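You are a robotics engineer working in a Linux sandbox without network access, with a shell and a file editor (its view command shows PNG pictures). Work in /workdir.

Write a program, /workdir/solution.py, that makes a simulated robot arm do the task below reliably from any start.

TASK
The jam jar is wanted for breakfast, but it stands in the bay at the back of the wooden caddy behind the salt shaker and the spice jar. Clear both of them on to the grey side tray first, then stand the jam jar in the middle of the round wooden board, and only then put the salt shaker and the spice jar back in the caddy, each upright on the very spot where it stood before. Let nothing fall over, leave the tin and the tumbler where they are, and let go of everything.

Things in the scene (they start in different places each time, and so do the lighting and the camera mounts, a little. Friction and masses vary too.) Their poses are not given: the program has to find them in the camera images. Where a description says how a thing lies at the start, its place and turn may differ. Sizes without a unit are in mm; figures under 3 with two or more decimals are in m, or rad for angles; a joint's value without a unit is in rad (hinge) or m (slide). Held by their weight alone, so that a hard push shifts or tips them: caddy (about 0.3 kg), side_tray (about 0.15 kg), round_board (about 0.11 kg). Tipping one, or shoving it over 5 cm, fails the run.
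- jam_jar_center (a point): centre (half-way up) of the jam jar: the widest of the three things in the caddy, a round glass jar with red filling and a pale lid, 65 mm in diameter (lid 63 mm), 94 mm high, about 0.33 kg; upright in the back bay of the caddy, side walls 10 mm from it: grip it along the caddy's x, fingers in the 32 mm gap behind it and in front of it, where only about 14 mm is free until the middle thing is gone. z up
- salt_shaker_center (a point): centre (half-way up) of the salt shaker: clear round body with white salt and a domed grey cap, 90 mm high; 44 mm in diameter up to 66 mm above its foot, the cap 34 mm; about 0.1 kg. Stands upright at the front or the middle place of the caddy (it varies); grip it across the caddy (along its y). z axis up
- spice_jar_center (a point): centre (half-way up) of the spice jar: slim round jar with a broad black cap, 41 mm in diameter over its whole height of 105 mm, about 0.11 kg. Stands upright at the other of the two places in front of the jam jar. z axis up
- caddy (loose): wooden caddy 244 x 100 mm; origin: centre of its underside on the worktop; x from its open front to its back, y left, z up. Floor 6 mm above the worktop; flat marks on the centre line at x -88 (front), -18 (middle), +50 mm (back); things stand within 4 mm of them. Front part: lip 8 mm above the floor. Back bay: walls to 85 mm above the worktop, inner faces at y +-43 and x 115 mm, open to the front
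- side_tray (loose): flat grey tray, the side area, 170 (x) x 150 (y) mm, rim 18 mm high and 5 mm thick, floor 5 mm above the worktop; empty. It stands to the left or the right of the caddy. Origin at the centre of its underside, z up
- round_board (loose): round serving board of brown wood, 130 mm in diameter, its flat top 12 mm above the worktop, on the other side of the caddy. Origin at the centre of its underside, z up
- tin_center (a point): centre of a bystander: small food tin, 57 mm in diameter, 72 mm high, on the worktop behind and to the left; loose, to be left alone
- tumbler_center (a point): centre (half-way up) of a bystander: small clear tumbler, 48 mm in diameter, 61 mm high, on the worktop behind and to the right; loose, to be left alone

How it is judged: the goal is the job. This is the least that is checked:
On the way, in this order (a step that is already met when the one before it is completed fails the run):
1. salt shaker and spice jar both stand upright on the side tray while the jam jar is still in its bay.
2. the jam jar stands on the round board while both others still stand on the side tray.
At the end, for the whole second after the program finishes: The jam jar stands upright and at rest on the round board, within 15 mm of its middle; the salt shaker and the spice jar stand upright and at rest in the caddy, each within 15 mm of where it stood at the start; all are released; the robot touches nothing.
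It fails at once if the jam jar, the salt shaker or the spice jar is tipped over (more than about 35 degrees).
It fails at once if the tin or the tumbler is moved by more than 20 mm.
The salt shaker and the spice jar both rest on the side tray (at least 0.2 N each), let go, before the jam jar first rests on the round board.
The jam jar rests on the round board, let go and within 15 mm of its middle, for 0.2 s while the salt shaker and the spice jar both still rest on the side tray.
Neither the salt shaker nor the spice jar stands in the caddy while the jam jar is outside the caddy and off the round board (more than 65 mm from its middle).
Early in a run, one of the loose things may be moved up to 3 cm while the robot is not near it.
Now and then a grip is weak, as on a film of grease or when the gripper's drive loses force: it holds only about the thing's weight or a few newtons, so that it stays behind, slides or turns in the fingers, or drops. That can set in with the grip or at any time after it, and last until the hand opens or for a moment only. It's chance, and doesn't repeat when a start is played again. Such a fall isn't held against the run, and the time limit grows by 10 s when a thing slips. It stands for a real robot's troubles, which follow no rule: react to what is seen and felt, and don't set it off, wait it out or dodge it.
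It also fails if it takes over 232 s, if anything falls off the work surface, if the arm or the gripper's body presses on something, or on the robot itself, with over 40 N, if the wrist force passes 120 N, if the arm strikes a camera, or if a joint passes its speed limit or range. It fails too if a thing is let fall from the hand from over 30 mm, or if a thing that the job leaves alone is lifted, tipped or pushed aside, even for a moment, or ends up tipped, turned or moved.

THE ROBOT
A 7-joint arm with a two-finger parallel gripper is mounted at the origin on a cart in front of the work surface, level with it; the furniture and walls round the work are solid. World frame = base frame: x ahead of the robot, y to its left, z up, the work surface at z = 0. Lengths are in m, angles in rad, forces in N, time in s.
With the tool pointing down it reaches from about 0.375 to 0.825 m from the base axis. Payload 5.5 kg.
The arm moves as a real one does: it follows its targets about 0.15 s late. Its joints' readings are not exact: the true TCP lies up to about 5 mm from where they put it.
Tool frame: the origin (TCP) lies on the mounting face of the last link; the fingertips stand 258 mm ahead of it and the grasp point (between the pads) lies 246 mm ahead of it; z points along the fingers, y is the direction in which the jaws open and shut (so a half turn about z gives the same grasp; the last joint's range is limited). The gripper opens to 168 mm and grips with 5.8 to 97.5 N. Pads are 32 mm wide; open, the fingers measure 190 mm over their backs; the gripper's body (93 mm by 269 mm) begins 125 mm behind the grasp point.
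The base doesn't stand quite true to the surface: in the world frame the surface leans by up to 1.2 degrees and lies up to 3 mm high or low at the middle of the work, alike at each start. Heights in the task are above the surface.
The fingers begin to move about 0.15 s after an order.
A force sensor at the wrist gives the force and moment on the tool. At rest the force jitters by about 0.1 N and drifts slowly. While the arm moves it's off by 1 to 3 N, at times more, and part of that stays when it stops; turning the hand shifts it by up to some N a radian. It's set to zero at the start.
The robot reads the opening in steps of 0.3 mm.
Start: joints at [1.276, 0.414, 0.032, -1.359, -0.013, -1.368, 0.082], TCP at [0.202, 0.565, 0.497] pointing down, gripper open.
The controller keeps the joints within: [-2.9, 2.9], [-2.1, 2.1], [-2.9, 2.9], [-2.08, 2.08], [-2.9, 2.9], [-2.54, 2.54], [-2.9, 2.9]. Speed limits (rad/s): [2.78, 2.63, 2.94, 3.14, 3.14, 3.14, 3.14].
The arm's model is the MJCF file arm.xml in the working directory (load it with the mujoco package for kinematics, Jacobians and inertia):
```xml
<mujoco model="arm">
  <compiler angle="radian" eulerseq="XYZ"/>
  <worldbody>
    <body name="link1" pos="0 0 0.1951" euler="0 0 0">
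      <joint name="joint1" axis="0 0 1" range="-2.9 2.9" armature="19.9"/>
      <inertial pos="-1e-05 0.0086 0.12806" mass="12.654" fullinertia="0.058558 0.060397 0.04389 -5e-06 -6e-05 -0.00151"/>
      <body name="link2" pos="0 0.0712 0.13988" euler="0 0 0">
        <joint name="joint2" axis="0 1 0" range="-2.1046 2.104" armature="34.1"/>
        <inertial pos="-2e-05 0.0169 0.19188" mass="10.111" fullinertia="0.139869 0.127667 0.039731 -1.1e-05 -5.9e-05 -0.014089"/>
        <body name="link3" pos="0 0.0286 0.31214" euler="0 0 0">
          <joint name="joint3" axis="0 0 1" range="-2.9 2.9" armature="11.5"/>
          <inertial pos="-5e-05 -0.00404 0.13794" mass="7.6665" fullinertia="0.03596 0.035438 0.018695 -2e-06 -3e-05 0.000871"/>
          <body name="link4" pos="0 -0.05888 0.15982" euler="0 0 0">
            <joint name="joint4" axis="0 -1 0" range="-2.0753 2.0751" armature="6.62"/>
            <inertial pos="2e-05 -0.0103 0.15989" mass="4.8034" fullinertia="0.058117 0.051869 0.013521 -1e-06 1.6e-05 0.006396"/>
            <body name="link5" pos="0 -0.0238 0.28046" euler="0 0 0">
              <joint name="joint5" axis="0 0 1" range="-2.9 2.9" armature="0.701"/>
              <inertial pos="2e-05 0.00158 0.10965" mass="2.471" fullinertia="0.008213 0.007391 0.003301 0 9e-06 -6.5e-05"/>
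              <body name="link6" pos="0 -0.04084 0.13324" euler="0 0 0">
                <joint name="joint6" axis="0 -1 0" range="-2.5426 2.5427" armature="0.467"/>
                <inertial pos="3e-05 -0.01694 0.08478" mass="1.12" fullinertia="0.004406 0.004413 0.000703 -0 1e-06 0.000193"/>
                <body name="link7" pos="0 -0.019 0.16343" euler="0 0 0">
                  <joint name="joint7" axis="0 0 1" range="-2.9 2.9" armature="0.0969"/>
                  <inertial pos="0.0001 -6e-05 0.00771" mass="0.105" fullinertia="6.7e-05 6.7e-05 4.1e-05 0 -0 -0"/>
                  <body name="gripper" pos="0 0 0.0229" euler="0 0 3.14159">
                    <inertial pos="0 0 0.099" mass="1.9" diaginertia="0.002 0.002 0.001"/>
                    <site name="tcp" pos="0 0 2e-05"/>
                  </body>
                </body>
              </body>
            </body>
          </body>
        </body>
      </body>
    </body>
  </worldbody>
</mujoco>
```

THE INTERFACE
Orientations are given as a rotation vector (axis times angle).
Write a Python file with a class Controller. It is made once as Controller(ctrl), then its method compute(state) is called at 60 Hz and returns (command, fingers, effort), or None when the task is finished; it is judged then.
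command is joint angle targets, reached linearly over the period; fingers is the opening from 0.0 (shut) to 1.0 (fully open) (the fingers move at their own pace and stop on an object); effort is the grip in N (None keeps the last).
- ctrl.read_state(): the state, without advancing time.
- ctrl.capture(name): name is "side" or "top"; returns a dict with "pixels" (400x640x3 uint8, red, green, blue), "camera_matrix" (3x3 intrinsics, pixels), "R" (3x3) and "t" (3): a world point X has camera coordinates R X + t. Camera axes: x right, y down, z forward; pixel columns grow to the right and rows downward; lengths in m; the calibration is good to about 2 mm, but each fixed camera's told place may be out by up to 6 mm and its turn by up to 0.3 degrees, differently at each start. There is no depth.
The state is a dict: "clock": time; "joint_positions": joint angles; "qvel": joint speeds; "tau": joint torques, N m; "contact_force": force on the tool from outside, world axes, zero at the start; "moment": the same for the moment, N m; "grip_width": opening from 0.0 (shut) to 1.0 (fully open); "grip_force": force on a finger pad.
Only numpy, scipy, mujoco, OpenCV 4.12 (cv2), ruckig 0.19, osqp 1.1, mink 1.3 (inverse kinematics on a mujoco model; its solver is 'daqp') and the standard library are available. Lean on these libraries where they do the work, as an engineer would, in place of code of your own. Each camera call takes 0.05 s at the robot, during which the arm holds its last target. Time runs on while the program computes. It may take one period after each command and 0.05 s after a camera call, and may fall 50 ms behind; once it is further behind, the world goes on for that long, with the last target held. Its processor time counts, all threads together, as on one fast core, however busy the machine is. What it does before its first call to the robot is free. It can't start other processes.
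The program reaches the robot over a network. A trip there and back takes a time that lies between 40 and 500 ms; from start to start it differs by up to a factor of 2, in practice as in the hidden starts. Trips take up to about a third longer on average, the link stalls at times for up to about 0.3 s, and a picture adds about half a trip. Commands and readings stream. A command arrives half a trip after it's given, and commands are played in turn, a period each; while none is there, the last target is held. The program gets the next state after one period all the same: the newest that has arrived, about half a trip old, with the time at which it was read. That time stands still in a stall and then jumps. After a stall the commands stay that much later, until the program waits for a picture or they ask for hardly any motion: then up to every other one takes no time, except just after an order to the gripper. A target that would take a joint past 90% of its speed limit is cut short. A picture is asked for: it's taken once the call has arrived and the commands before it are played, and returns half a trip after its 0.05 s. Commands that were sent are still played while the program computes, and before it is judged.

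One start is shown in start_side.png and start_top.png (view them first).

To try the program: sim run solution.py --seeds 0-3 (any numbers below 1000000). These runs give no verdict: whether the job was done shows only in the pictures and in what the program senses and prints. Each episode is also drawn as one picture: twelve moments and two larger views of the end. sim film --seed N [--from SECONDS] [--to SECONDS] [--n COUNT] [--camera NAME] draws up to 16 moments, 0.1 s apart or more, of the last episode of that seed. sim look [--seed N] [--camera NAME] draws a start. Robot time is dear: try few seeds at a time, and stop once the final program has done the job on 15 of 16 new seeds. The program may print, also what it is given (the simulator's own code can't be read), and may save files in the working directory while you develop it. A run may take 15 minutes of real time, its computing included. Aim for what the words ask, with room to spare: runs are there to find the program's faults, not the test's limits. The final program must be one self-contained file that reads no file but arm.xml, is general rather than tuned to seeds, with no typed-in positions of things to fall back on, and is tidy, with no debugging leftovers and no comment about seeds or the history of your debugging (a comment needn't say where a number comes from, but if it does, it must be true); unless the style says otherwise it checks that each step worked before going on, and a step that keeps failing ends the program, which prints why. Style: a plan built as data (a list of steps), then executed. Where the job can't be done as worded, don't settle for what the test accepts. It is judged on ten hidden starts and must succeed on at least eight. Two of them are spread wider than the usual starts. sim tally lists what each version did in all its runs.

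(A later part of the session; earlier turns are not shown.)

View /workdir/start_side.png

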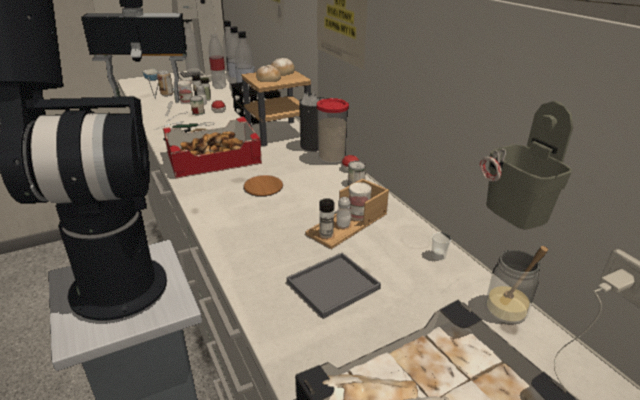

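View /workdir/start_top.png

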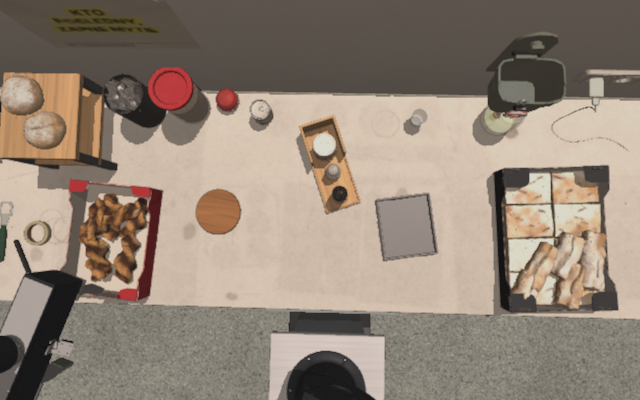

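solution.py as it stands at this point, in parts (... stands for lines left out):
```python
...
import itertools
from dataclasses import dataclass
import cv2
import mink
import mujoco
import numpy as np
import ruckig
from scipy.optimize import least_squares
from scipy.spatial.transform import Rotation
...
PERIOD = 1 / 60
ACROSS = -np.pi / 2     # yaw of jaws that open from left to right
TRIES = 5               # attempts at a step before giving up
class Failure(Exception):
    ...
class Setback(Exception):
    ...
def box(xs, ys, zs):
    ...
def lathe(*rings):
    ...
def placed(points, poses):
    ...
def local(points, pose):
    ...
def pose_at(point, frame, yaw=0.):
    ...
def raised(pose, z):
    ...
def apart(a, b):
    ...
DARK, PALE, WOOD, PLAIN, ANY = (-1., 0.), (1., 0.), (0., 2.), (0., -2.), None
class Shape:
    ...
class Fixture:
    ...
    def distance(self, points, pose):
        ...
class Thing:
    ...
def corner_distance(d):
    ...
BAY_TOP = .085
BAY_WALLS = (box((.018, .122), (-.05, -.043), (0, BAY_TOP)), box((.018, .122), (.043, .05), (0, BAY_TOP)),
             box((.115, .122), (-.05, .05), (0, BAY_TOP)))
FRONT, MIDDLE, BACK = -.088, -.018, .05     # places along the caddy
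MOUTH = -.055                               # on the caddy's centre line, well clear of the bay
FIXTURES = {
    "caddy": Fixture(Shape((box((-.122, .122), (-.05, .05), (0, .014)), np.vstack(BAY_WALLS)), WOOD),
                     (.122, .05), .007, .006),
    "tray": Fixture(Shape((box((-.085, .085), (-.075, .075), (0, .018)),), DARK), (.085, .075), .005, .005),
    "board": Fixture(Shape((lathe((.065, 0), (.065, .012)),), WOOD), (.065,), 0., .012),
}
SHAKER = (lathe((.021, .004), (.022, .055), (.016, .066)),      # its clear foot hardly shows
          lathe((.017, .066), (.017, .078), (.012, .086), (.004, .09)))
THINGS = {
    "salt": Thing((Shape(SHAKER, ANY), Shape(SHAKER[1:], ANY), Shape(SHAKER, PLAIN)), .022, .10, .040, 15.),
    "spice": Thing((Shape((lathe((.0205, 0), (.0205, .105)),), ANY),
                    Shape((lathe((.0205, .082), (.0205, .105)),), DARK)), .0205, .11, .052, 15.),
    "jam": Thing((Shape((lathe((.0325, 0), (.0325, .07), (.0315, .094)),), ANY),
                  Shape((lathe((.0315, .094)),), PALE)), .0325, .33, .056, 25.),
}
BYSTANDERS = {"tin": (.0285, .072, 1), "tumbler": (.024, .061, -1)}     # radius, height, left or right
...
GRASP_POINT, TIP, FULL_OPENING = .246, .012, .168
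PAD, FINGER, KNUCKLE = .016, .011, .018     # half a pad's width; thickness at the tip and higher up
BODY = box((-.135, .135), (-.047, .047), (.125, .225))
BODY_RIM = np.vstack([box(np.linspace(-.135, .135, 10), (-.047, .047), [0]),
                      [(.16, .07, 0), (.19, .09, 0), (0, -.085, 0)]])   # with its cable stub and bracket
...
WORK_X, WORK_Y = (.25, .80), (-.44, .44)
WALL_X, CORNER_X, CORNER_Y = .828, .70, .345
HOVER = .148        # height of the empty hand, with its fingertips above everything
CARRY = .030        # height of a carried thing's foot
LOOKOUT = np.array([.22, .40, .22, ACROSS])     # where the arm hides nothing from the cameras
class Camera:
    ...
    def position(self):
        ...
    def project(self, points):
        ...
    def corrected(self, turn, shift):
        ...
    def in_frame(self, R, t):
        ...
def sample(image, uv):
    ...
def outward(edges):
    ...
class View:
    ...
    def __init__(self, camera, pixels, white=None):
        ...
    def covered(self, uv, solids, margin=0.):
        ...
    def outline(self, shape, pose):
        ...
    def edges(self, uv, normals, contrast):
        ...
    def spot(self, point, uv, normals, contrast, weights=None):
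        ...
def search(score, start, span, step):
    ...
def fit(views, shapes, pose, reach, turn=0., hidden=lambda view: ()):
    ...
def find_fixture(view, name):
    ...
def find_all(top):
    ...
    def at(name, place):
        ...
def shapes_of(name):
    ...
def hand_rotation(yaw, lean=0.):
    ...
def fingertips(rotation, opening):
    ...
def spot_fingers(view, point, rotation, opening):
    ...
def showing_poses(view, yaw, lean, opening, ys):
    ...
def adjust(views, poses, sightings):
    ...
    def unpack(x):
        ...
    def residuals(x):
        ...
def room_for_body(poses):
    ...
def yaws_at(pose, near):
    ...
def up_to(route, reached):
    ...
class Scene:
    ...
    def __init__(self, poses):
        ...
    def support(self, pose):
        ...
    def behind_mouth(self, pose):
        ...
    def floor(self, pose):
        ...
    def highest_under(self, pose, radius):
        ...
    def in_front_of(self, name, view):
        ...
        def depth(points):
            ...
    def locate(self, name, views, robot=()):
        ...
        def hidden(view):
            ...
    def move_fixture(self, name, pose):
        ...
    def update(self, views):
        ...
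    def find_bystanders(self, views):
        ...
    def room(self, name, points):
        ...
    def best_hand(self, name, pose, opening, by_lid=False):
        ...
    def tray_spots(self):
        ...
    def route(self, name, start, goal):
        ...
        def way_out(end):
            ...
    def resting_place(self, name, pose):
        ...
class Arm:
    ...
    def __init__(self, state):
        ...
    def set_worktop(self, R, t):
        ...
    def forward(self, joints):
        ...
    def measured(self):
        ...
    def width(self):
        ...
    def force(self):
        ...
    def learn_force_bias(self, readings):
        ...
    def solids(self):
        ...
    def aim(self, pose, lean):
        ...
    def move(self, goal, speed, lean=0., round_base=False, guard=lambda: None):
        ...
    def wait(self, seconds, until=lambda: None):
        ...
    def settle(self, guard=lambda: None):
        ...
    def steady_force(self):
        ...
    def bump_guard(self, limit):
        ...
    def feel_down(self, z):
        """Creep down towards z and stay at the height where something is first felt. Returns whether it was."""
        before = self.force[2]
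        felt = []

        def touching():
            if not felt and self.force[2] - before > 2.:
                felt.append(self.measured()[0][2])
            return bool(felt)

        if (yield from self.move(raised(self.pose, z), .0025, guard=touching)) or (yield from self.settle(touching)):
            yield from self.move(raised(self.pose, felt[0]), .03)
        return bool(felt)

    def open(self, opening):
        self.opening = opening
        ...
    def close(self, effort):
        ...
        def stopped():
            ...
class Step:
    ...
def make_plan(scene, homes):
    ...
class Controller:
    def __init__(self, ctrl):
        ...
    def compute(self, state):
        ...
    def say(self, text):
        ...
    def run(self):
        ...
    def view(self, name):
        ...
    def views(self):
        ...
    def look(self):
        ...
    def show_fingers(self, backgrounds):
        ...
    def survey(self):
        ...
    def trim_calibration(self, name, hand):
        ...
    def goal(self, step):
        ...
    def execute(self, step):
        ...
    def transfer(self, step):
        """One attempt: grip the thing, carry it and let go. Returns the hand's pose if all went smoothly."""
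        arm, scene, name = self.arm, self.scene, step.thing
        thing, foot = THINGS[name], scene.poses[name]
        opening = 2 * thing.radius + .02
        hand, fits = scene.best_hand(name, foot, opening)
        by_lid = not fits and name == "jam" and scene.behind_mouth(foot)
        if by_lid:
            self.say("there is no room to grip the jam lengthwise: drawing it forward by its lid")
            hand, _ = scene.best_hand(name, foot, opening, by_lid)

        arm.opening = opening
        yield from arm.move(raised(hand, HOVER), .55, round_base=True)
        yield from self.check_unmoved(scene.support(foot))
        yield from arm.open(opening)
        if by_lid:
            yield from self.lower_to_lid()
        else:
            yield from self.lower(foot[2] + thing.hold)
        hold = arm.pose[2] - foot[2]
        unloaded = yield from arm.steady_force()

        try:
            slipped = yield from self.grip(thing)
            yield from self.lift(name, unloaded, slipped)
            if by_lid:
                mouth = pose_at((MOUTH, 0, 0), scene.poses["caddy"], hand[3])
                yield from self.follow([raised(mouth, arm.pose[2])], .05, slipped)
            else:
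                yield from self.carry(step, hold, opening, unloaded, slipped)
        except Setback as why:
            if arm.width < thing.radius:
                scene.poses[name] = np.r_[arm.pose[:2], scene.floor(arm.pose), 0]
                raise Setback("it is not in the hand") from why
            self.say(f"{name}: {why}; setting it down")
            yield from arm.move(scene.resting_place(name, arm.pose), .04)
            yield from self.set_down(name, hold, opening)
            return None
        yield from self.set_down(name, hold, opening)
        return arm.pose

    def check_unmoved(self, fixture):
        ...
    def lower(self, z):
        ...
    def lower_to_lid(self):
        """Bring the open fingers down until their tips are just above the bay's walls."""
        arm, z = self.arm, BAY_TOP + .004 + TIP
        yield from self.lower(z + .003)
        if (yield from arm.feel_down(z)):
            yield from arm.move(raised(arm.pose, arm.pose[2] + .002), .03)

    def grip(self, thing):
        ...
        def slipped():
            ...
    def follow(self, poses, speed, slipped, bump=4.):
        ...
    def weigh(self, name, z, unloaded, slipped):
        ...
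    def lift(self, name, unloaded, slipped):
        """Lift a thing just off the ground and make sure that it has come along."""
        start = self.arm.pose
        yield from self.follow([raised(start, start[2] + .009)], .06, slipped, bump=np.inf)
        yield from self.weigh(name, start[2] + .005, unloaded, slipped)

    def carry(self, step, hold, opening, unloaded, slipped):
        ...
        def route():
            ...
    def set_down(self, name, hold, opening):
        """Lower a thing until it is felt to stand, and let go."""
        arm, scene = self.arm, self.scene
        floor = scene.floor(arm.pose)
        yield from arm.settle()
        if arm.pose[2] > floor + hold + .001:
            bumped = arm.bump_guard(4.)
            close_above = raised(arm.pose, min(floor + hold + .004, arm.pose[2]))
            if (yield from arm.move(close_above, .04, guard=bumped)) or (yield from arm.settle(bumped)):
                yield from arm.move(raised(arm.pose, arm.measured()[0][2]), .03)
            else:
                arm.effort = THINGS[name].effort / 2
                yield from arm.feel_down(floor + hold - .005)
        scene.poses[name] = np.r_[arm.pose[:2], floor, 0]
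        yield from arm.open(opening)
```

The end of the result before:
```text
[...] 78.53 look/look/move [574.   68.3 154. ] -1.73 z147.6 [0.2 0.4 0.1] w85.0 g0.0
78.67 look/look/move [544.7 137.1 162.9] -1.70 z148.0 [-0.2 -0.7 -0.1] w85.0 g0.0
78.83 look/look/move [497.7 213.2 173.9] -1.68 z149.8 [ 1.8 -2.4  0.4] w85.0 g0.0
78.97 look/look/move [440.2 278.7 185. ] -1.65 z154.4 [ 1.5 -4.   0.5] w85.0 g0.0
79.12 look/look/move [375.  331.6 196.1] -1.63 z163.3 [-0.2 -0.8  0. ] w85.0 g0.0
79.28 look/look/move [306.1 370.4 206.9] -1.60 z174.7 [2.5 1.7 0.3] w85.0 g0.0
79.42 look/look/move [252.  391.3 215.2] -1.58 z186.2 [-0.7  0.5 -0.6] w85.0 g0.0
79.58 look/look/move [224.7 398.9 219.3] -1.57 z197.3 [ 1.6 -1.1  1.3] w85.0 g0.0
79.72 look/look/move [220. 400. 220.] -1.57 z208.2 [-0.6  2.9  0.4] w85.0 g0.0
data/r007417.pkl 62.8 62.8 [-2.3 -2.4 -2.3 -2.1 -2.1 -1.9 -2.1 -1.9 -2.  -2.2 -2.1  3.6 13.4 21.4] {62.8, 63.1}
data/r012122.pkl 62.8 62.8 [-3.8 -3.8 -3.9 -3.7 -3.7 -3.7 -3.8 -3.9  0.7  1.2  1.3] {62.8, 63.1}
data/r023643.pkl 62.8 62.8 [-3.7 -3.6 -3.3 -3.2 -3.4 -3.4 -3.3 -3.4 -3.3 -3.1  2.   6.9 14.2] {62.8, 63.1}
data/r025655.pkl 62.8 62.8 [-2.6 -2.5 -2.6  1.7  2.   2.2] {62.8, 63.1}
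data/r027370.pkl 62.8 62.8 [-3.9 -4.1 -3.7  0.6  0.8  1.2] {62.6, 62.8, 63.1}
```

```bash
cd /workdir; python - <<'E'
s=open('solution.py').read()
def rep(a,b):
    global s
    assert s.count(a)==1,a
    s=s.replace(a,b)
rep("                arm.effort = THINGS[name].effort / 2\n","")
rep("z), .0025, guard","z), .002, guard")
rep("min(floor + hold + .004,","min(floor + hold + .003,")
rep("BAY_TOP + .004 + TIP","BAY_TOP + .003 + TIP")
rep('''                yield from self.follow([raised(mouth, arm.pose[2])], .05, slipped)''','''                z = arm.pose[2] + .002
                yield from self.follow([raised(arm.pose, z), raised(mouth, z)], .05, slipped)''')
rep('''        yield from self.weigh(name, start[2] + .005''','''        if why := (yield from self.arm.settle(slipped)):
            raise Setback(why)
        yield from self.weigh(name, start[2] + .005''')
open('solution.py','w').write(s)
E
sed -n '315,$p' solution.py; awk 'length>120{print FILENAME": "FNR}' solution.py
```

```text


def shapes_of(name):
    return (FIXTURES[name].shape,) if name in FIXTURES else THINGS[name].shapes


# ---------------------------------------------------------------- calibration

def hand_rotation(yaw, lean=0.):
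    """The tool frame pointing down, then leant about the jaws' axis."""
    jaws, down = np.array([np.cos(yaw), np.sin(yaw), 0]), np.array([0, 0, -1.])
    return Rotation.from_rotvec(lean * jaws).as_matrix() @ np.c_[np.cross(jaws, down), jaws, down]


def fingertips(rotation, opening):
    """The straight ends of both fingers, about the grasp point."""
    return tuple(box((-PAD, PAD), (side * opening / 2, side * (opening / 2 + FINGER - .001)), (-.025, TIP))
                 @ rotation.T for side in (-1, 1))


def spot_fingers(view, point, rotation, opening):
    """Where the grasp point appears in a picture, and the score of the fingertips' outline."""
    points, normals = view.outline(Shape(fingertips(rotation, opening), DARK), np.r_[point, 0])
    along = points @ rotation[:, 2]
    weights = np.select([along > TIP - .001, along > -.024], [3., 1.], 0.)
    return view.spot(point, view.camera.project(points + point), normals, DARK, weights)


def showing_poses(view, yaw, lean, opening, ys):
    """Hand poses, best first, that show the fingertips against bare worktop."""
    rotation = hand_rotation(yaw, lean)
    points = box(np.arange(.44, .63, .02), np.arange(*ys, .02), [.16])
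    poses = np.c_[points, np.full(len(points), yaw)]
    poses = poses[room_for_body(poses - np.r_[BODY[:, 2].mean() * rotation[:, 2], 0]) > .04]
    tips = np.vstack(fingertips(rotation, opening))
    around = (tips[:, None] + box((-.015, 0, .015), (-.015, 0, .015), [0])).reshape(-1, 3)
    behind = sample(view.channels, view.camera.project(poses[:, None, :3] + around))
    clutter = np.abs(behind - (1, 0)).sum(axis=2).clip(.1, .4).mean(axis=1)
    return poses[np.argsort(clutter + .05 * np.linalg.norm(poses[:, :2] - (.54, np.mean(ys)), axis=1))]


def adjust(views, poses, sightings):
    """Correct both cameras and find the worktop's lean, all in the frame the arm believes in.

    sightings are (camera, grasp point, pixel). The fixtures and lids tie the two cameras together.
    Returns the cameras in the worktop's frame, and that frame's rotation and origin.
    """
    ties = {name: shapes_of(name)[-1] for name in poses if name != "salt"}
    centres = np.array([placed(np.vstack(shape.solids), poses[name]).mean(axis=0) for name, shape in ties.items()])
    seen = {}
    for key, view in views.items():
        outlines = [view.outline(shape, poses[name]) for name, shape in ties.items()]
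        seen[key] = np.array([
            view.spot(centre, view.camera.project(placed(points, poses[name])), normals, shape.contrast)[0]
            for centre, (points, normals), (name, shape) in zip(centres, outlines, ties.items())])
    spread = np.r_[np.tile(np.repeat((.003, .004), 3), 2), .008, .006, .004, np.full(2 * len(ties), .03)]
    middle = np.r_[centres[:, :2].mean(axis=0), 0]

    def unpack(x):
        x = x * spread
        cameras = {key: view.camera.corrected(*x[6 * i:6 * i + 6].reshape(2, 3))
                   for i, (key, view) in enumerate(views.items())}
        R = Rotation.from_rotvec((x[12], x[13], 0)).as_matrix()
        return cameras, R, middle - R @ middle + (0, 0, x[14]), centres + np.pad(x[15:].reshape(-1, 2), ((0, 0), (0, 1)))

    def residuals(x):
        cameras, R, t, points = unpack(x)
        misses = [cameras[key].project(point) - pixel for key, point, pixel in sightings]
        misses += [(cameras[key].project(points @ R.T + t) - seen[key]).ravel() for key in views]
        return np.r_[np.concatenate(misses) / .35, x]

    cameras, R, t, _ = unpack(least_squares(residuals, np.zeros(len(spread)), loss="soft_l1", f_scale=1.5).x)
    return {key: camera.in_frame(R, t) for key, camera in cameras.items()}, R, t


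# ---------------------------------------------------------------- the scene and the room in it

def room_for_body(poses):
    """Distance of the hand's body from the wall and the furniture, for hand poses (..., 4)."""
    rim = placed(BODY_RIM, poses)
    corners = corner_distance(np.stack([CORNER_X - rim[..., 0], CORNER_Y - np.abs(rim[..., 1])], axis=-1))
    return np.minimum(WALL_X - rim[..., 0], corners).min(axis=-1)


def yaws_at(pose, near):
    """Hand poses on a spot, turned every way that the last joint allows, in steps from a given yaw."""
    yaws = near + np.radians(np.arange(-135, 61, 5))
    yaws = yaws[np.abs(np.arctan2(pose[1], pose[0]) + ACROSS - yaws) < 2.5]
    return np.c_[np.tile(pose[:3], (len(yaws), 1)), yaws]


def up_to(route, reached):
    """The poses of a route before the first point at which a condition holds; none if it holds at once."""
    for i, (a, b) in enumerate(zip(route, route[1:])):
        line = np.linspace(a, b, 100)
        hits = np.flatnonzero(reached(line))
        if len(hits):
            return route[:i + 1] + [line[hits[0]]] if i or hits[0] else []
    return route


class Scene:
    """Where everything is believed to stand."""

    def __init__(self, poses):
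        self.poses = poses
        self.bystanders = []    # (pose, radius)

    def support(self, pose):
        """The name of the fixture under a pose, or None for the worktop."""
        return next((n for n, f in FIXTURES.items() if f.distance(pose, self.poses[n]) < 0), None)

    def behind_mouth(self, pose):
        return self.support(pose) == "caddy" and local(pose, self.poses["caddy"])[0] > MOUTH + .01

    def floor(self, pose):
        support = self.support(pose)
        return FIXTURES[support].floor if support else 0.

    def highest_under(self, pose, radius):
        """The height of the highest floor or rim under a disc."""
        heights = [0.]
        for name, fixture in FIXTURES.items():
            distance = fixture.distance(pose, self.poses[name])
            if distance < radius + .004:
                inside = distance < -(radius + fixture.rim + .002)
                heights.append(fixture.floor if inside else fixture.shape.solids[0][:, 2].max())
        return max(heights)

    def in_front_of(self, name, view):
        """Solids of the scene that may hide something from a camera."""
        def depth(points):
            return apart(points.reshape(-1, points.shape[-1]).mean(axis=0), view.camera.position)
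        solids = [placed(s, self.poses[n]) for n in THINGS if n != name for s in THINGS[n].shapes[0].solids]
        if name != "caddy":
            solids += [placed(wall, self.poses["caddy"]) for wall in BAY_WALLS]
        return [s for s in solids if name in FIXTURES or depth(s) < depth(self.poses[name])]

    def locate(self, name, views, robot=()):
        """Find something again. Returns its pose, its score, and whether it has clearly been moved."""
        pose, turns = self.poses[name], name in ("caddy", "tray")
        on_wood = self.support(pose) in ("caddy", "board")
        shapes = [s for s in shapes_of(name) if on_wood or s.contrast is not PLAIN]

        def hidden(view):
            return self.in_front_of(name, view) + list(robot)

        near, near_score = fit(views, shapes, pose, .003, .035 * turns, hidden)
        if near_score < .58:
            far, far_score = fit(views, shapes, pose, .045, .245 * turns, hidden)
            if far_score > max(near_score + .06, .3):
                return far, far_score, apart(far, pose) > .009
        return near, near_score, False

    def move_fixture(self, name, pose):
        """Take a new pose for a fixture, and with it for whatever stands on it."""
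        for thing in THINGS:
            if self.support(self.poses[thing]) == name:
                self.poses[thing] = pose_at(local(self.poses[thing], self.poses[name]), pose)
        self.poses[name] = pose

    def update(self, views):
        """Find everything again in unobstructed views."""
        for name in (*FIXTURES, *THINGS):
            pose, score, _ = self.locate(name, views)
            if score < .28:
                raise Failure(f"cannot see the {name} standing anywhere near where it was")
            if name in FIXTURES:
                self.move_fixture(name, pose)
            else:
                self.poses[name] = raised(pose, self.floor(pose))

    def find_bystanders(self, views):
        """Search the back of the worktop, off the fixtures, for the tin and the tumbler."""
        for radius, height, side in BYSTANDERS.values():
            shapes = [Shape((lathe((radius, 0), (radius, height)),), ANY), Shape((lathe((radius, height)),), ANY)]
            fits = [fit(views, shapes, np.array([x, side * y, 0, 0]), .045)
                    for x, y in itertools.product((.66, .75), (.07, .16, .25, .34))]
            free = [(pose, score) for pose, score in fits if pose[0] < WALL_X - radius and all(
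                f.distance(pose, self.poses[n]) > radius - .005 for n, f in FIXTURES.items())]
            best = max([.4] + [score for _, score in free])
            self.bystanders += [(pose, radius) for pose, score in free if score > .8 * best]

    def room(self, name, points):
        """Distance of points (..., 3 or more) from all that is too tall to carry the named thing over."""
        discs = self.bystanders + [(self.poses[n], thing.radius) for n, thing in THINGS.items() if n != name]
        distances = [np.linalg.norm(points[..., :2] - centre[:2], axis=-1) - radius for centre, radius in discs]
        in_caddy = local(points, self.poses["caddy"])
        distances += [corner_distance((np.abs(in_caddy - wall.mean(axis=0)) - np.ptp(wall, axis=0) / 2)[..., :2])
                      for wall in BAY_WALLS]
        return np.min(distances, axis=0)

    def best_hand(self, name, pose, opening, by_lid=False):
        """The hand's pose on a spot that leaves most room for fingers and body, and whether that is enough."""
        square = self.poses["caddy"][3] + ACROSS if self.support(pose) == "caddy" else ACROSS
        hands = yaws_at(pose, square)
        across = opening / 2 + np.linspace(0, FINGER, 5)
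        fingers = placed(box(np.r_[-across, across], np.linspace(-PAD, PAD, 5), [0]), hands)
        finger_room = np.full(len(hands), np.inf) if by_lid else self.room(name, fingers).min(axis=1)
        body_room = room_for_body(hands)
        best = np.argmax(20 * np.minimum(finger_room, .012) + np.minimum(body_room, .035)
                         - .004 * np.abs(hands[:, 3] - square))
        return hands[best], finger_room[best] > .006 and body_room[best] > .012

    def tray_spots(self):
        """Two spots on the tray, well apart and with room for the hand; the one far from the caddy first."""
        tray = self.poses["tray"]
        spots = box((-.04, -.02, 0, .02, .04), (-.03, 0, .03), [FIXTURES["tray"].floor])
        poses = [pose_at(spot, tray) for spot in spots]
        merit = [min(room_for_body(yaws_at(p, ACROSS)).max(), .05) + min(np.hypot(*p[:2]) - .44, 0)
                 - .1 * abs(spot[1]) for p, spot in zip(poses, spots)]
        pairs = [p for p in itertools.combinations(range(len(spots)), 2) if apart(*spots[list(p)]) > .079]
        pair = max(pairs, key=lambda p: merit[p[0]] + merit[p[1]])
        mouth = pose_at((MOUTH, 0, 0), self.poses["caddy"])
        return [spots[i] for i in sorted(pair, key=lambda i: -apart(poses[i], mouth))]

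    def route(self, name, start, goal):
        """Hand poses that take a thing from start to goal round the others and the bay's walls."""
        caddy = self.poses["caddy"]

        def way_out(end):
            if not self.behind_mouth(end):
                return [end]
            mouth = raised(pose_at((MOUTH, 0, 0), caddy, end[3]), end[2])
            return [end, mouth, np.r_[mouth[:3], caddy[3] + ACROSS]]

        if self.support(start) == self.support(goal) and apart(start, goal) < .04:
            return [start, goal]
        head, tail = way_out(start), way_out(goal)[::-1]
        a, b = head[-1], tail[0]
        vias = np.vstack([(a + b) / 2 + (x, y, 0, 0) for x, y, _ in box(*[np.arange(-.14, .15, .02)] * 2, [0])])
        u = np.linspace(0, 1, 12)[:, None, None]
        paths = np.concatenate([a + u * (vias - a), vias + u * (b - vias)])
        sweep = np.hypot(THINGS[name].radius + KNUCKLE, PAD)
        squeeze = (np.maximum(sweep + .025 - self.room(name, paths), 0) ** 2
                   + np.maximum(.025 - room_for_body(paths), 0) ** 2
                   + np.maximum(min(.44, np.hypot(*a[:2]), np.hypot(*b[:2])) - np.linalg.norm(paths[..., :2], axis=-1), 0) ** 2)
        strides = np.linalg.norm(np.diff(paths[..., :2], axis=0), axis=-1)
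        cost = (strides * (1 + 2000 * (squeeze[1:] + squeeze[:-1]))).sum(axis=0)
        straight = np.linalg.norm(vias - (a + b) / 2, axis=1).argmin()
        return head + ([] if cost[straight] < cost.min() + .01 else [vias[cost.argmin()]]) + tail

    def resting_place(self, name, pose):
        """The nearest spot where a thing would stand flat, clear of rims and of the other things."""
        spots = pose[:3] + box(*[np.arange(-.08, .081, .004)] * 2, [0])
        radius = THINGS[name].radius
        good = self.room(name, spots) > radius + .004
        for key, fixture in FIXTURES.items():
            distance = fixture.distance(spots, self.poses[key])
            good &= (distance > radius + .004) | (distance < -(radius + fixture.rim + .003))
        cost = np.linalg.norm(spots - pose[:3], axis=1) + ~good
        return np.r_[spots[cost.argmin()], pose[3]]


# ---------------------------------------------------------------- the arm

class Arm:
    """Cartesian motion and the gripper. Its generators yield once a control period."""

    def __init__(self, state):
        self.model = mujoco.MjModel.from_xml_path("arm.xml")
        self.configuration = mink.Configuration(self.model)
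        self.reach_task = mink.FrameTask("tcp", "site", position_cost=1., orientation_cost=.5)
        self.elbow_task = mink.PostureTask(self.model, cost=[0, 0, .01, 0, 0, 0, 0])
        self.elbow_task.set_target(np.zeros(7))
        self.limits = [mink.ConfigurationLimit(self.model, gain=.2, min_distance_from_limits=.02)]
        self.state = state
        self.joints = np.array(state["joint_positions"])
        self.opening, self.effort, self.lean = FULL_OPENING, 15., 0.
        self.force_bias = np.zeros(3)
        self.set_worktop(np.eye(3), np.zeros(3))
        self.start_rotation = self.measured()[1]

    def set_worktop(self, R, t):
        self.worktop = R, t
        point, rotation = self.forward(self.joints)
        yaw = np.arctan2(rotation[1, 1], rotation[0, 1])
        self.pose = np.r_[point, yaw - 2 * np.pi * (yaw > np.pi / 2)]

    def forward(self, joints):
        self.configuration.update(joints)
        tool = self.configuration.get_transform_frame_to_world("tcp", "site").as_matrix()
        R, t = self.worktop
        return R.T @ (tool[:3, 3] + GRASP_POINT * tool[:3, 2] - t), R.T @ tool[:3, :3]

    def measured(self):
< truncated lines 287-364 >
...or (
            np.linalg.norm(self.measured()[0] - target) < .0007 and np.abs(self.state["qvel"]).max() < .02))
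        return guard()

    def steady_force(self):
        """The upward force on the hand, averaged over a moment."""
        readings = []
        yield from self.wait(.2, lambda: readings.append(self.force[2]))
        return np.mean(readings)

    def bump_guard(self, limit):
        """A guard that trips when the force departs from its present value."""
        before = self.force
        return lambda: "the hand bumped into something" if np.linalg.norm(self.force - before) > limit else None

    def feel_down(self, z):
        """Creep down towards z and stay at the height where something is first felt. Returns whether it was."""
        before = self.force[2]
        felt = []

        def touching():
            if not felt and self.force[2] - before > 2.:
                felt.append(self.measured()[0][2])
            return bool(felt)

        if (yield from self.move(raised(self.pose, z), .002, guard=touching)) or (yield from self.settle(touching)):
            yield from self.move(raised(self.pose, felt[0]), .03)
        return bool(felt)

    def open(self, opening):
        self.opening = opening
        if not (yield from self.wait(2.5, lambda: abs(self.width - opening) < .002)):
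            raise Setback("the fingers are blocked")

    def close(self, effort):
        self.opening, self.effort = 0., effort
        widths = []

        def stopped():
            widths.append((self.state["clock"], self.width))
            earlier = [w for t, w in widths if t < self.state["clock"] - .2]
            return earlier and abs(earlier[-1] - self.width) < .0005 and self.width < widths[0][1] - .004

        yield from self.wait(2.5, stopped)


# ---------------------------------------------------------------- the plan

@dataclass(frozen=True, eq=False)
class Step:
    """Stand a thing on a spot, given in a fixture's frame, to within a tolerance."""
    thing: str
    fixture: str
    spot: np.ndarray
    tolerance: float


def make_plan(scene, homes):
    """homes are the spots in the caddy on which the things stood at the start."""
    front, middle = sorted(("salt", "spice"), key=lambda name: homes[name][0])
    far, near = scene.tray_spots()
    return [
        Step(front, "tray", far, .012),
        Step(middle, "tray", near, .012),
        Step("jam", "board", np.array([0, 0, FIXTURES["board"].floor]), .007),
        Step(middle, "caddy", homes[middle], .007),
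        Step(front, "caddy", homes[front], .007),
    ]


class Controller:
    def __init__(self, ctrl):
        self.ctrl = ctrl
        self.arm = Arm(ctrl.read_state())
        self.cameras, self.whites = {}, {}
        self.scene = None
        self.job = self.run()

    def compute(self, state):
        self.arm.state = state
        try:
            next(self.job)
        except StopIteration:
            return None
        return self.arm.joints, self.arm.opening / FULL_OPENING, self.arm.effort

    def say(self, text):
        print(f"{self.arm.state['clock']:6.1f} s  {text}")

    def run(self):
        try:
            homes = yield from self.survey()
            plan = make_plan(self.scene, homes)
            for step in plan:
                yield from self.execute(step)
            for step in {step.thing: step for step in plan}.values():
                if apart(self.scene.poses[step.thing], self.goal(step)) > step.tolerance + .005:
                    raise Failure(f"the {step.thing} has not stayed on its spot on the {step.fixture}")
            self.say("done")
        except Failure as why:
            self.say(f"giving up: {why}")

    # ------------------------------------------------------------ looking

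    def view(self, name):
        shot = self.ctrl.capture(name)
        self.arm.state = self.ctrl.read_state()
        camera = self.cameras.setdefault(name, Camera(shot["camera_matrix"], shot["R"], shot["t"]))
        view = View(camera, shot["pixels"], self.whites.get(name))
        self.whites[name] = view.white
        return view

    def views(self):
        return {name: self.view(name) for name in ("top", "side")}

    def look(self):
        """Take the arm out of the way and find everything again."""
        yield from self.arm.move(raised(self.arm.pose, max(self.arm.pose[2], HOVER)), .2)
        yield from self.arm.move(LOOKOUT, .55, round_base=True)
        self.scene.update(self.views().values())

    def show_fingers(self, backgrounds):
        """Show the fingertips to each camera in several places. Returns (camera, grasp point, pixel) triples."""
        arm = self.arm
        arm.opening = .1
        sightings, forces = [], []
        for name, yaw, lean, bands in (("top", -np.pi, .6, ((.1, .27), (-.08, .09), (-.26, -.09))),
                                       ("side", -3.37, 0., ((-.3, -.11), (-.08, .15)))):
            for ys in bands:
                candidates = showing_poses(backgrounds[name], yaw, lean, arm.opening, ys)
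                for pose in (candidates[0], next(c for c in candidates if apart(c, candidates[0]) > .05)):
                    yield from arm.move(pose, .5, lean, round_base=True)
                    yield from arm.wait(.4)
                    view = self.view(name)
                    point, rotation = arm.measured()
                    forces.append((rotation, arm.state["contact_force"]))
                    pixel, score = spot_fingers(view, point, rotation, arm.width)
                    if score > .45:
                        sightings.append((name, point, pixel))
                        break
            if not any(sighting[0] == name for sighting in sightings):
                raise Failure(f"cannot see the fingers in the {name} camera")
        arm.learn_force_bias(forces)
        return sightings

    def survey(self):
        """Calibrate and find everything. Returns the spots on which the things stood in the caddy at the start."""
        first = self.views()
        scene = Scene(find_all(first["top"]))
        sightings = yield from self.show_fingers(first)
        yield from self.arm.move(LOOKOUT, .55, round_base=True)
        latest = self.views()
        scene.update([latest["top"]])
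        self.cameras, R, t = adjust(latest, scene.poses, sightings)
        self.arm.set_worktop(R, t)
        for name, camera in self.cameras.items():
            first[name].camera = latest[name].camera = camera

        self.scene = scene = Scene(find_all(first["top"]))
        scene.update(first.values())
        homes = {name: local(scene.poses[name], scene.poses["caddy"]) for name in THINGS}
        scene.update(latest.values())
        scene.find_bystanders(latest.values())
        return homes

    def trim_calibration(self, name, hand):
        """The jaws centre a thing, so its offset along them from where it was let go is calibration error."""
        jaws = np.array([np.cos(hand[3]), np.sin(hand[3]), 0])
        error = (self.scene.poses[name] - hand)[:3] @ jaws
        if abs(error) < .012:
            R, t = self.arm.worktop
            self.arm.set_worktop(R, t - R @ (.5 * error * jaws))

    # ------------------------------------------------------------ steps

    def goal(self, step):
        return pose_at(step.spot, self.scene.poses[step.fixture])

    def execute(self, step):
        """Attempt a step until the cameras show that it is done."""
        tries = 0
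        while (miss := apart(self.scene.poses[step.thing], self.goal(step))) > step.tolerance:
            if tries == TRIES:
                raise Failure(f"the {step.thing} is not on its spot on the {step.fixture} after {TRIES} tries")
            tries += 1
            released_at = None
            try:
                released_at = yield from self.transfer(step)
            except Setback as why:
                self.say(f"{step.thing}: {why}")
            yield from self.look()
            if released_at is not None:
                self.trim_calibration(step.thing, released_at)
        if tries:
            self.say(f"the {step.thing} stands on the {step.fixture}, {1000 * miss:.0f} mm from its spot")

    def transfer(self, step):
        """One attempt: grip the thing, carry it and let go. Returns the hand's pose if all went smoothly."""
        arm, scene, name = self.arm, self.scene, step.thing
        thing, foot = THINGS[name], scene.poses[name]
        opening = 2 * thing.radius + .02
        hand, fits = scene.best_hand(name, foot, opening)
        by_lid = not fits and name == "jam" and scene.behind_mouth(foot)
        if by_lid:
            self.say("there is no room to grip the jam lengthwise: drawing it forward by its lid")
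            hand, _ = scene.best_hand(name, foot, opening, by_lid)

        arm.opening = opening
        yield from arm.move(raised(hand, HOVER), .55, round_base=True)
        yield from self.check_unmoved(scene.support(foot))
        yield from arm.open(opening)
        if by_lid:
            yield from self.lower_to_lid()
        else:
            yield from self.lower(foot[2] + thing.hold)
        hold = arm.pose[2] - foot[2]
        unloaded = yield from arm.steady_force()

        try:
            slipped = yield from self.grip(thing)
            yield from self.lift(name, unloaded, slipped)
            if by_lid:
                mouth = pose_at((MOUTH, 0, 0), scene.poses["caddy"], hand[3])
                z = arm.pose[2] + .002
                yield from self.follow([raised(arm.pose, z), raised(mouth, z)], .05, slipped)
            else:
                yield from self.carry(step, hold, opening, unloaded, slipped)
        except Setback as why:
            if arm.width < thing.radius:
                scene.poses[name] = np.r_[arm.pose[:2], scene.floor(arm.pose), 0]
                raise Setback("it is not in the hand") from why
            self.say(f"{name}: {why}; setting it down")
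            yield from arm.move(scene.resting_place(name, arm.pose), .04)
            yield from self.set_down(name, hold, opening)
            return None
        yield from self.set_down(name, hold, opening)
        return arm.pose

    def check_unmoved(self, fixture):
        """From just above a fixture, make sure that it is still where it was last seen."""
        if fixture:
            yield from self.arm.wait(.25)
            if self.scene.locate(fixture, [self.view("side")], self.arm.solids())[2]:
                raise Setback(f"the {fixture} has been moved")

    def lower(self, z):
        """Bring the open fingers down."""
        bumped = self.arm.bump_guard(5.)
        goal = raised(self.arm.pose, z)
        if why := (yield from self.arm.move(goal, .07, guard=bumped)) or (yield from self.arm.settle(bumped)):
            raise Setback(why)

    def lower_to_lid(self):
        """Bring the open fingers down until their tips are just above the bay's walls."""
        arm, z = self.arm, BAY_TOP + .003 + TIP
        yield from self.lower(z + .003)
        if (yield from arm.feel_down(z)):
            yield from arm.move(raised(arm.pose, arm.pose[2] + .002), .03)

    def grip(self, thing):
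        """Close on a thing. Returns a guard that trips when the grip gives way."""
        arm = self.arm
        yield from arm.close(thing.effort)
        width = arm.width
        if abs(width - 2 * thing.radius) > .006:
            raise Setback(f"the fingers closed to {1000 * width:.0f} mm")

        def slipped():
            if arm.state["grip_force"] < .8 * thing.effort or abs(arm.width - width) > .002:
                return "the grip gave way"

        if why := slipped():
            raise Setback(why)
        return slipped

    def follow(self, poses, speed, slipped, bump=4.):
        """Carry through hand poses, stopping at a slip or a bump."""
        bumped = self.arm.bump_guard(bump)
        for pose in poses:
            if np.abs(pose - self.arm.pose).max() > .0005:
                if why := (yield from self.arm.move(pose, speed, guard=lambda: slipped() or bumped())):
                    raise Setback(why)

    def weigh(self, name, z, unloaded, slipped):
        """Come down to z, just above the ground. A thing that has slid in the fingers then stands on it."""
        arm = self.arm
        yield from self.follow([raised(arm.pose, z)], .06, slipped, bump=np.inf)
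        yield from arm.settle(slipped)
        weight = unloaded - (yield from arm.steady_force())
        if why := slipped():
            raise Setback(why)
        if weight < .3 * 9.81 * THINGS[name].mass:
            raise Setback("it has slid down in the fingers")

    def lift(self, name, unloaded, slipped):
        """Lift a thing just off the ground and make sure that it has come along."""
        start = self.arm.pose
        yield from self.follow([raised(start, start[2] + .009)], .06, slipped, bump=np.inf)
        if why := (yield from self.arm.settle(slipped)):
            raise Setback(why)
        yield from self.weigh(name, start[2] + .005, unloaded, slipped)

    def carry(self, step, hold, opening, unloaded, slipped):
        """Take a thing above its spot, checking the hold and the fixture's place just short of its rim."""
        arm, scene, name = self.arm, self.scene, step.thing
        radius, z = THINGS[name].radius, CARRY + hold

        def route():
            hand, _ = scene.best_hand(name, self.goal(step), opening)
            return scene.route(name, raised(arm.pose, z), raised(hand, z))

        approach = up_to(route(), lambda points: FIXTURES[step.fixture].distance(
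            points, scene.poses[step.fixture]) < radius + .009)
        if approach:
            yield from self.follow(approach, .1, slipped)
            yield from arm.wait(.25, slipped)
            views = [self.view("top"), self.view("side")]
            pose, _, moved = scene.locate(step.fixture, views, arm.solids())
            if moved:
                self.say(f"the {step.fixture} has been moved")
                scene.move_fixture(step.fixture, pose)
            yield from self.weigh(name, scene.highest_under(arm.pose, radius) + hold + .008, unloaded, slipped)
        yield from self.follow(route(), .07, slipped)

    def set_down(self, name, hold, opening):
        """Lower a thing until it is felt to stand, and let go."""
        arm, scene = self.arm, self.scene
        floor = scene.floor(arm.pose)
        yield from arm.settle()
        if arm.pose[2] > floor + hold + .001:
            bumped = arm.bump_guard(4.)
            close_above = raised(arm.pose, min(floor + hold + .003, arm.pose[2]))
            if (yield from arm.move(close_above, .04, guard=bumped)) or (yield from arm.settle(bumped)):
                yield from arm.move(raised(arm.pose, arm.measured()[0][2]), .03)
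            else:
                yield from arm.feel_down(floor + hold - .005)
        scene.poses[name] = np.r_[arm.pose[:2], floor, 0]
        yield from arm.open(opening)
solution.py: 378
solution.py: 551
```

```bash
cd /workdir; python - <<'E'
s=open('solution.py').read()
def rep(a,b):
    global s
    assert s.count(a)==1,a
    s=s.replace(a,b)
rep("return far, far_score, apart(far, pose) > .009","return far, far_score, apart(far, pose) > .009 and far_score > near_score + .12")
rep('''            if self.scene.locate(fixture, [self.view("side")], self.arm.solids())[2]:
                raise Setback(f"the {fixture} has been moved")
''','''            if self.scene.locate(fixture, [self.view("side")], self.arm.solids())[2]:
                raise Setback(f"the {fixture} has been moved")
        yield from self.arm.settle()
''')
rep('''        """From just above a fixture, make sure that it is still where it was last seen."""''','''        """Come to rest above a thing and make sure that the fixture under it, if any, has not been moved."""''')
rep('''            for ys in bands:
                cand''','''            tries = []
            for ys in bands:
                cand''')
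rep('''                    if score > .45:
                        sightings.append((name, point, pixel))
                        break
            if not any(sighting[0] == name for sighting in sightings):
                raise Failure(f"cannot see the fingers in the {name} camera")
''','''                    tries.append((score, point, pixel))
                    if score > CLEAR_SIGHTING:
                        break
            best = max(score for score, _, _ in tries)
            if best < .3:
                raise Failure(f"cannot see the fingers in the {name} camera")
            sightings += [(name, point, pixel) for score, point, pixel in tries
                          if score > min(CLEAR_SIGHTING, .9 * best)]
''')
rep('''def hand_rotation(''','''CLEAR_SIGHTING = .45    # outline score of fingertips that stand out well


def hand_rotation(''')
rep('''    spread = np.r_''','''    # Unknowns, by their expected size: each camera's turn and shift, the worktop's lean and height, the ties' x and y.
    spread = np.r_''')
rep('''        return cameras, R, middle - R @ middle + (0, 0, x[14]), centres + np.pad(x[15:].reshape(-1, 2), ((0, 0), (0, 1)))
''','''        points = centres + np.c_[x[15:].reshape(-1, 2), np.zeros(len(ties))]
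        return cameras, R, middle - R @ middle + (0, 0, x[14]), points
''')
rep('''        squeeze = (np''','''        inner_reach = min(.44, np.hypot(*a[:2]), np.hypot(*b[:2]))
        squeeze = (np''')
rep("np.maximum(min(.44, np.hypot(*a[:2]), np.hypot(*b[:2])) - np.linalg","np.maximum(inner_reach - np.linalg")
open('solution.py','w').write(s)
E
awk 'length>120{print FILENAME": "FNR}' solution.py; sim run solution.py --seeds 200-207 > f1.txt; cat f1.txt | sed 's/ stands on the/:/; s/ from its spot//'
```

```text
seed 200: ran (150.3 s, 2.51 s of it while the program computed)
  peaks (forces smoothed over 0.04 s; joint_speed as a share of its limit): {'wrist_N': 19.45, 'joint_speed': 0.45}
  printed:
      40.5 s  the salt: tray, 4 mm
      64.5 s  the spice: tray, 2 mm
      96.2 s  the jam: board, 4 mm
     123.2 s  the spice: caddy, 1 mm
     148.8 s  the salt: caddy, 3 mm
     148.8 s  done
seed 201: ran (152.8 s, 3.16 s of it while the program computed)
  peaks (forces smoothed over 0.04 s; joint_speed as a share of its limit): {'wrist_N': 17.89, 'joint_speed': 0.43}
  printed:
      41.5 s  the spice: tray, 1 mm
      67.7 s  the salt: tray, 2 mm
      97.5 s  the jam: board, 5 mm
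     125.1 s  the salt: caddy, 1 mm
     151.3 s  the spice: caddy, 1 mm
     151.3 s  done
seed 202: ran (160.55 s, 1.59 s of it while the program computed)
  peaks (forces smoothed over 0.04 s; joint_speed as a share of its limit): {'wrist_N': 26.93, 'joint_speed': 0.51}
  printed:
      44.6 s  the spice: tray, 3 mm
      71.9 s  the salt: tray, 3 mm
     102.4 s  the jam: board, 3 mm
     130.9 s  the salt: caddy, 1 mm
     159.0 s  the spice: caddy, 1 mm
     159.0 s  done
seed 203: ran (2.32 s, 0.23 s of it while the program computed)
  peaks (forces smoothed over 0.04 s; joint_speed as a share of its limit): {'wrist_N': 0.05, 'joint_speed': 0.0}
  printed:
       0.7 s  giving up: cannot find the tray
seed 204: ran (2.68 s, 0.18 s of it while the program computed)
  peaks (forces smoothed over 0.04 s; joint_speed as a share of its limit): {'wrist_N': 0.05, 'joint_speed': 0.0}
  printed:
       1.0 s  giving up: cannot find the tray
seed 205: ran (180.77 s, 1.38 s of it while the program computed)
  peaks (forces smoothed over 0.04 s; joint_speed as a share of its limit): {'wrist_N': 22.79, 'joint_speed': 0.46}
  printed:
      41.4 s  the spice: tray, 1 mm
      67.4 s  the salt: tray, 1 mm
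      73.7 s  jam: the grip gave way; setting it down
     126.3 s  the jam: board, 2 mm
     153.6 s  the salt: caddy, 2 mm
     179.3 s  the spice: caddy, 1 mm
     179.3 s  done
seed 206: ran (2.3 s, 0.1 s of it while the program computed)
  peaks (forces smoothed over 0.04 s; joint_speed as a share of its limit): {'wrist_N': 0.05, 'joint_speed': 0.0}
  printed:
       0.8 s  giving up: cannot find the caddy
seed 207: ran (155.69 s, 3.21 s of it while the program computed)
  peaks (forces smoothed over 0.04 s; joint_speed as a share of its limit): {'wrist_N': 24.6, 'joint_speed': 0.47}
  printed:
      43.5 s  the salt: tray, 1 mm
      68.6 s  the spice: tray, 1 mm
     100.4 s  the jam: board, 2 mm
     127.1 s  the spice: caddy, 1 mm
     154.1 s  the salt: caddy, 1 mm
     154.1 s  done
seed 200 drawn, picture: /workdir/pics/film_93_200.png
seed 201 drawn, picture: /workdir/pics/film_93_201.png
seed 202 drawn, picture: /workdir/pics/film_93_202.png
seed 205 drawn, picture: /workdir/pics/film_93_205.png
seed 207 drawn, picture: /workdir/pics/film_93_207.png
8 run
```

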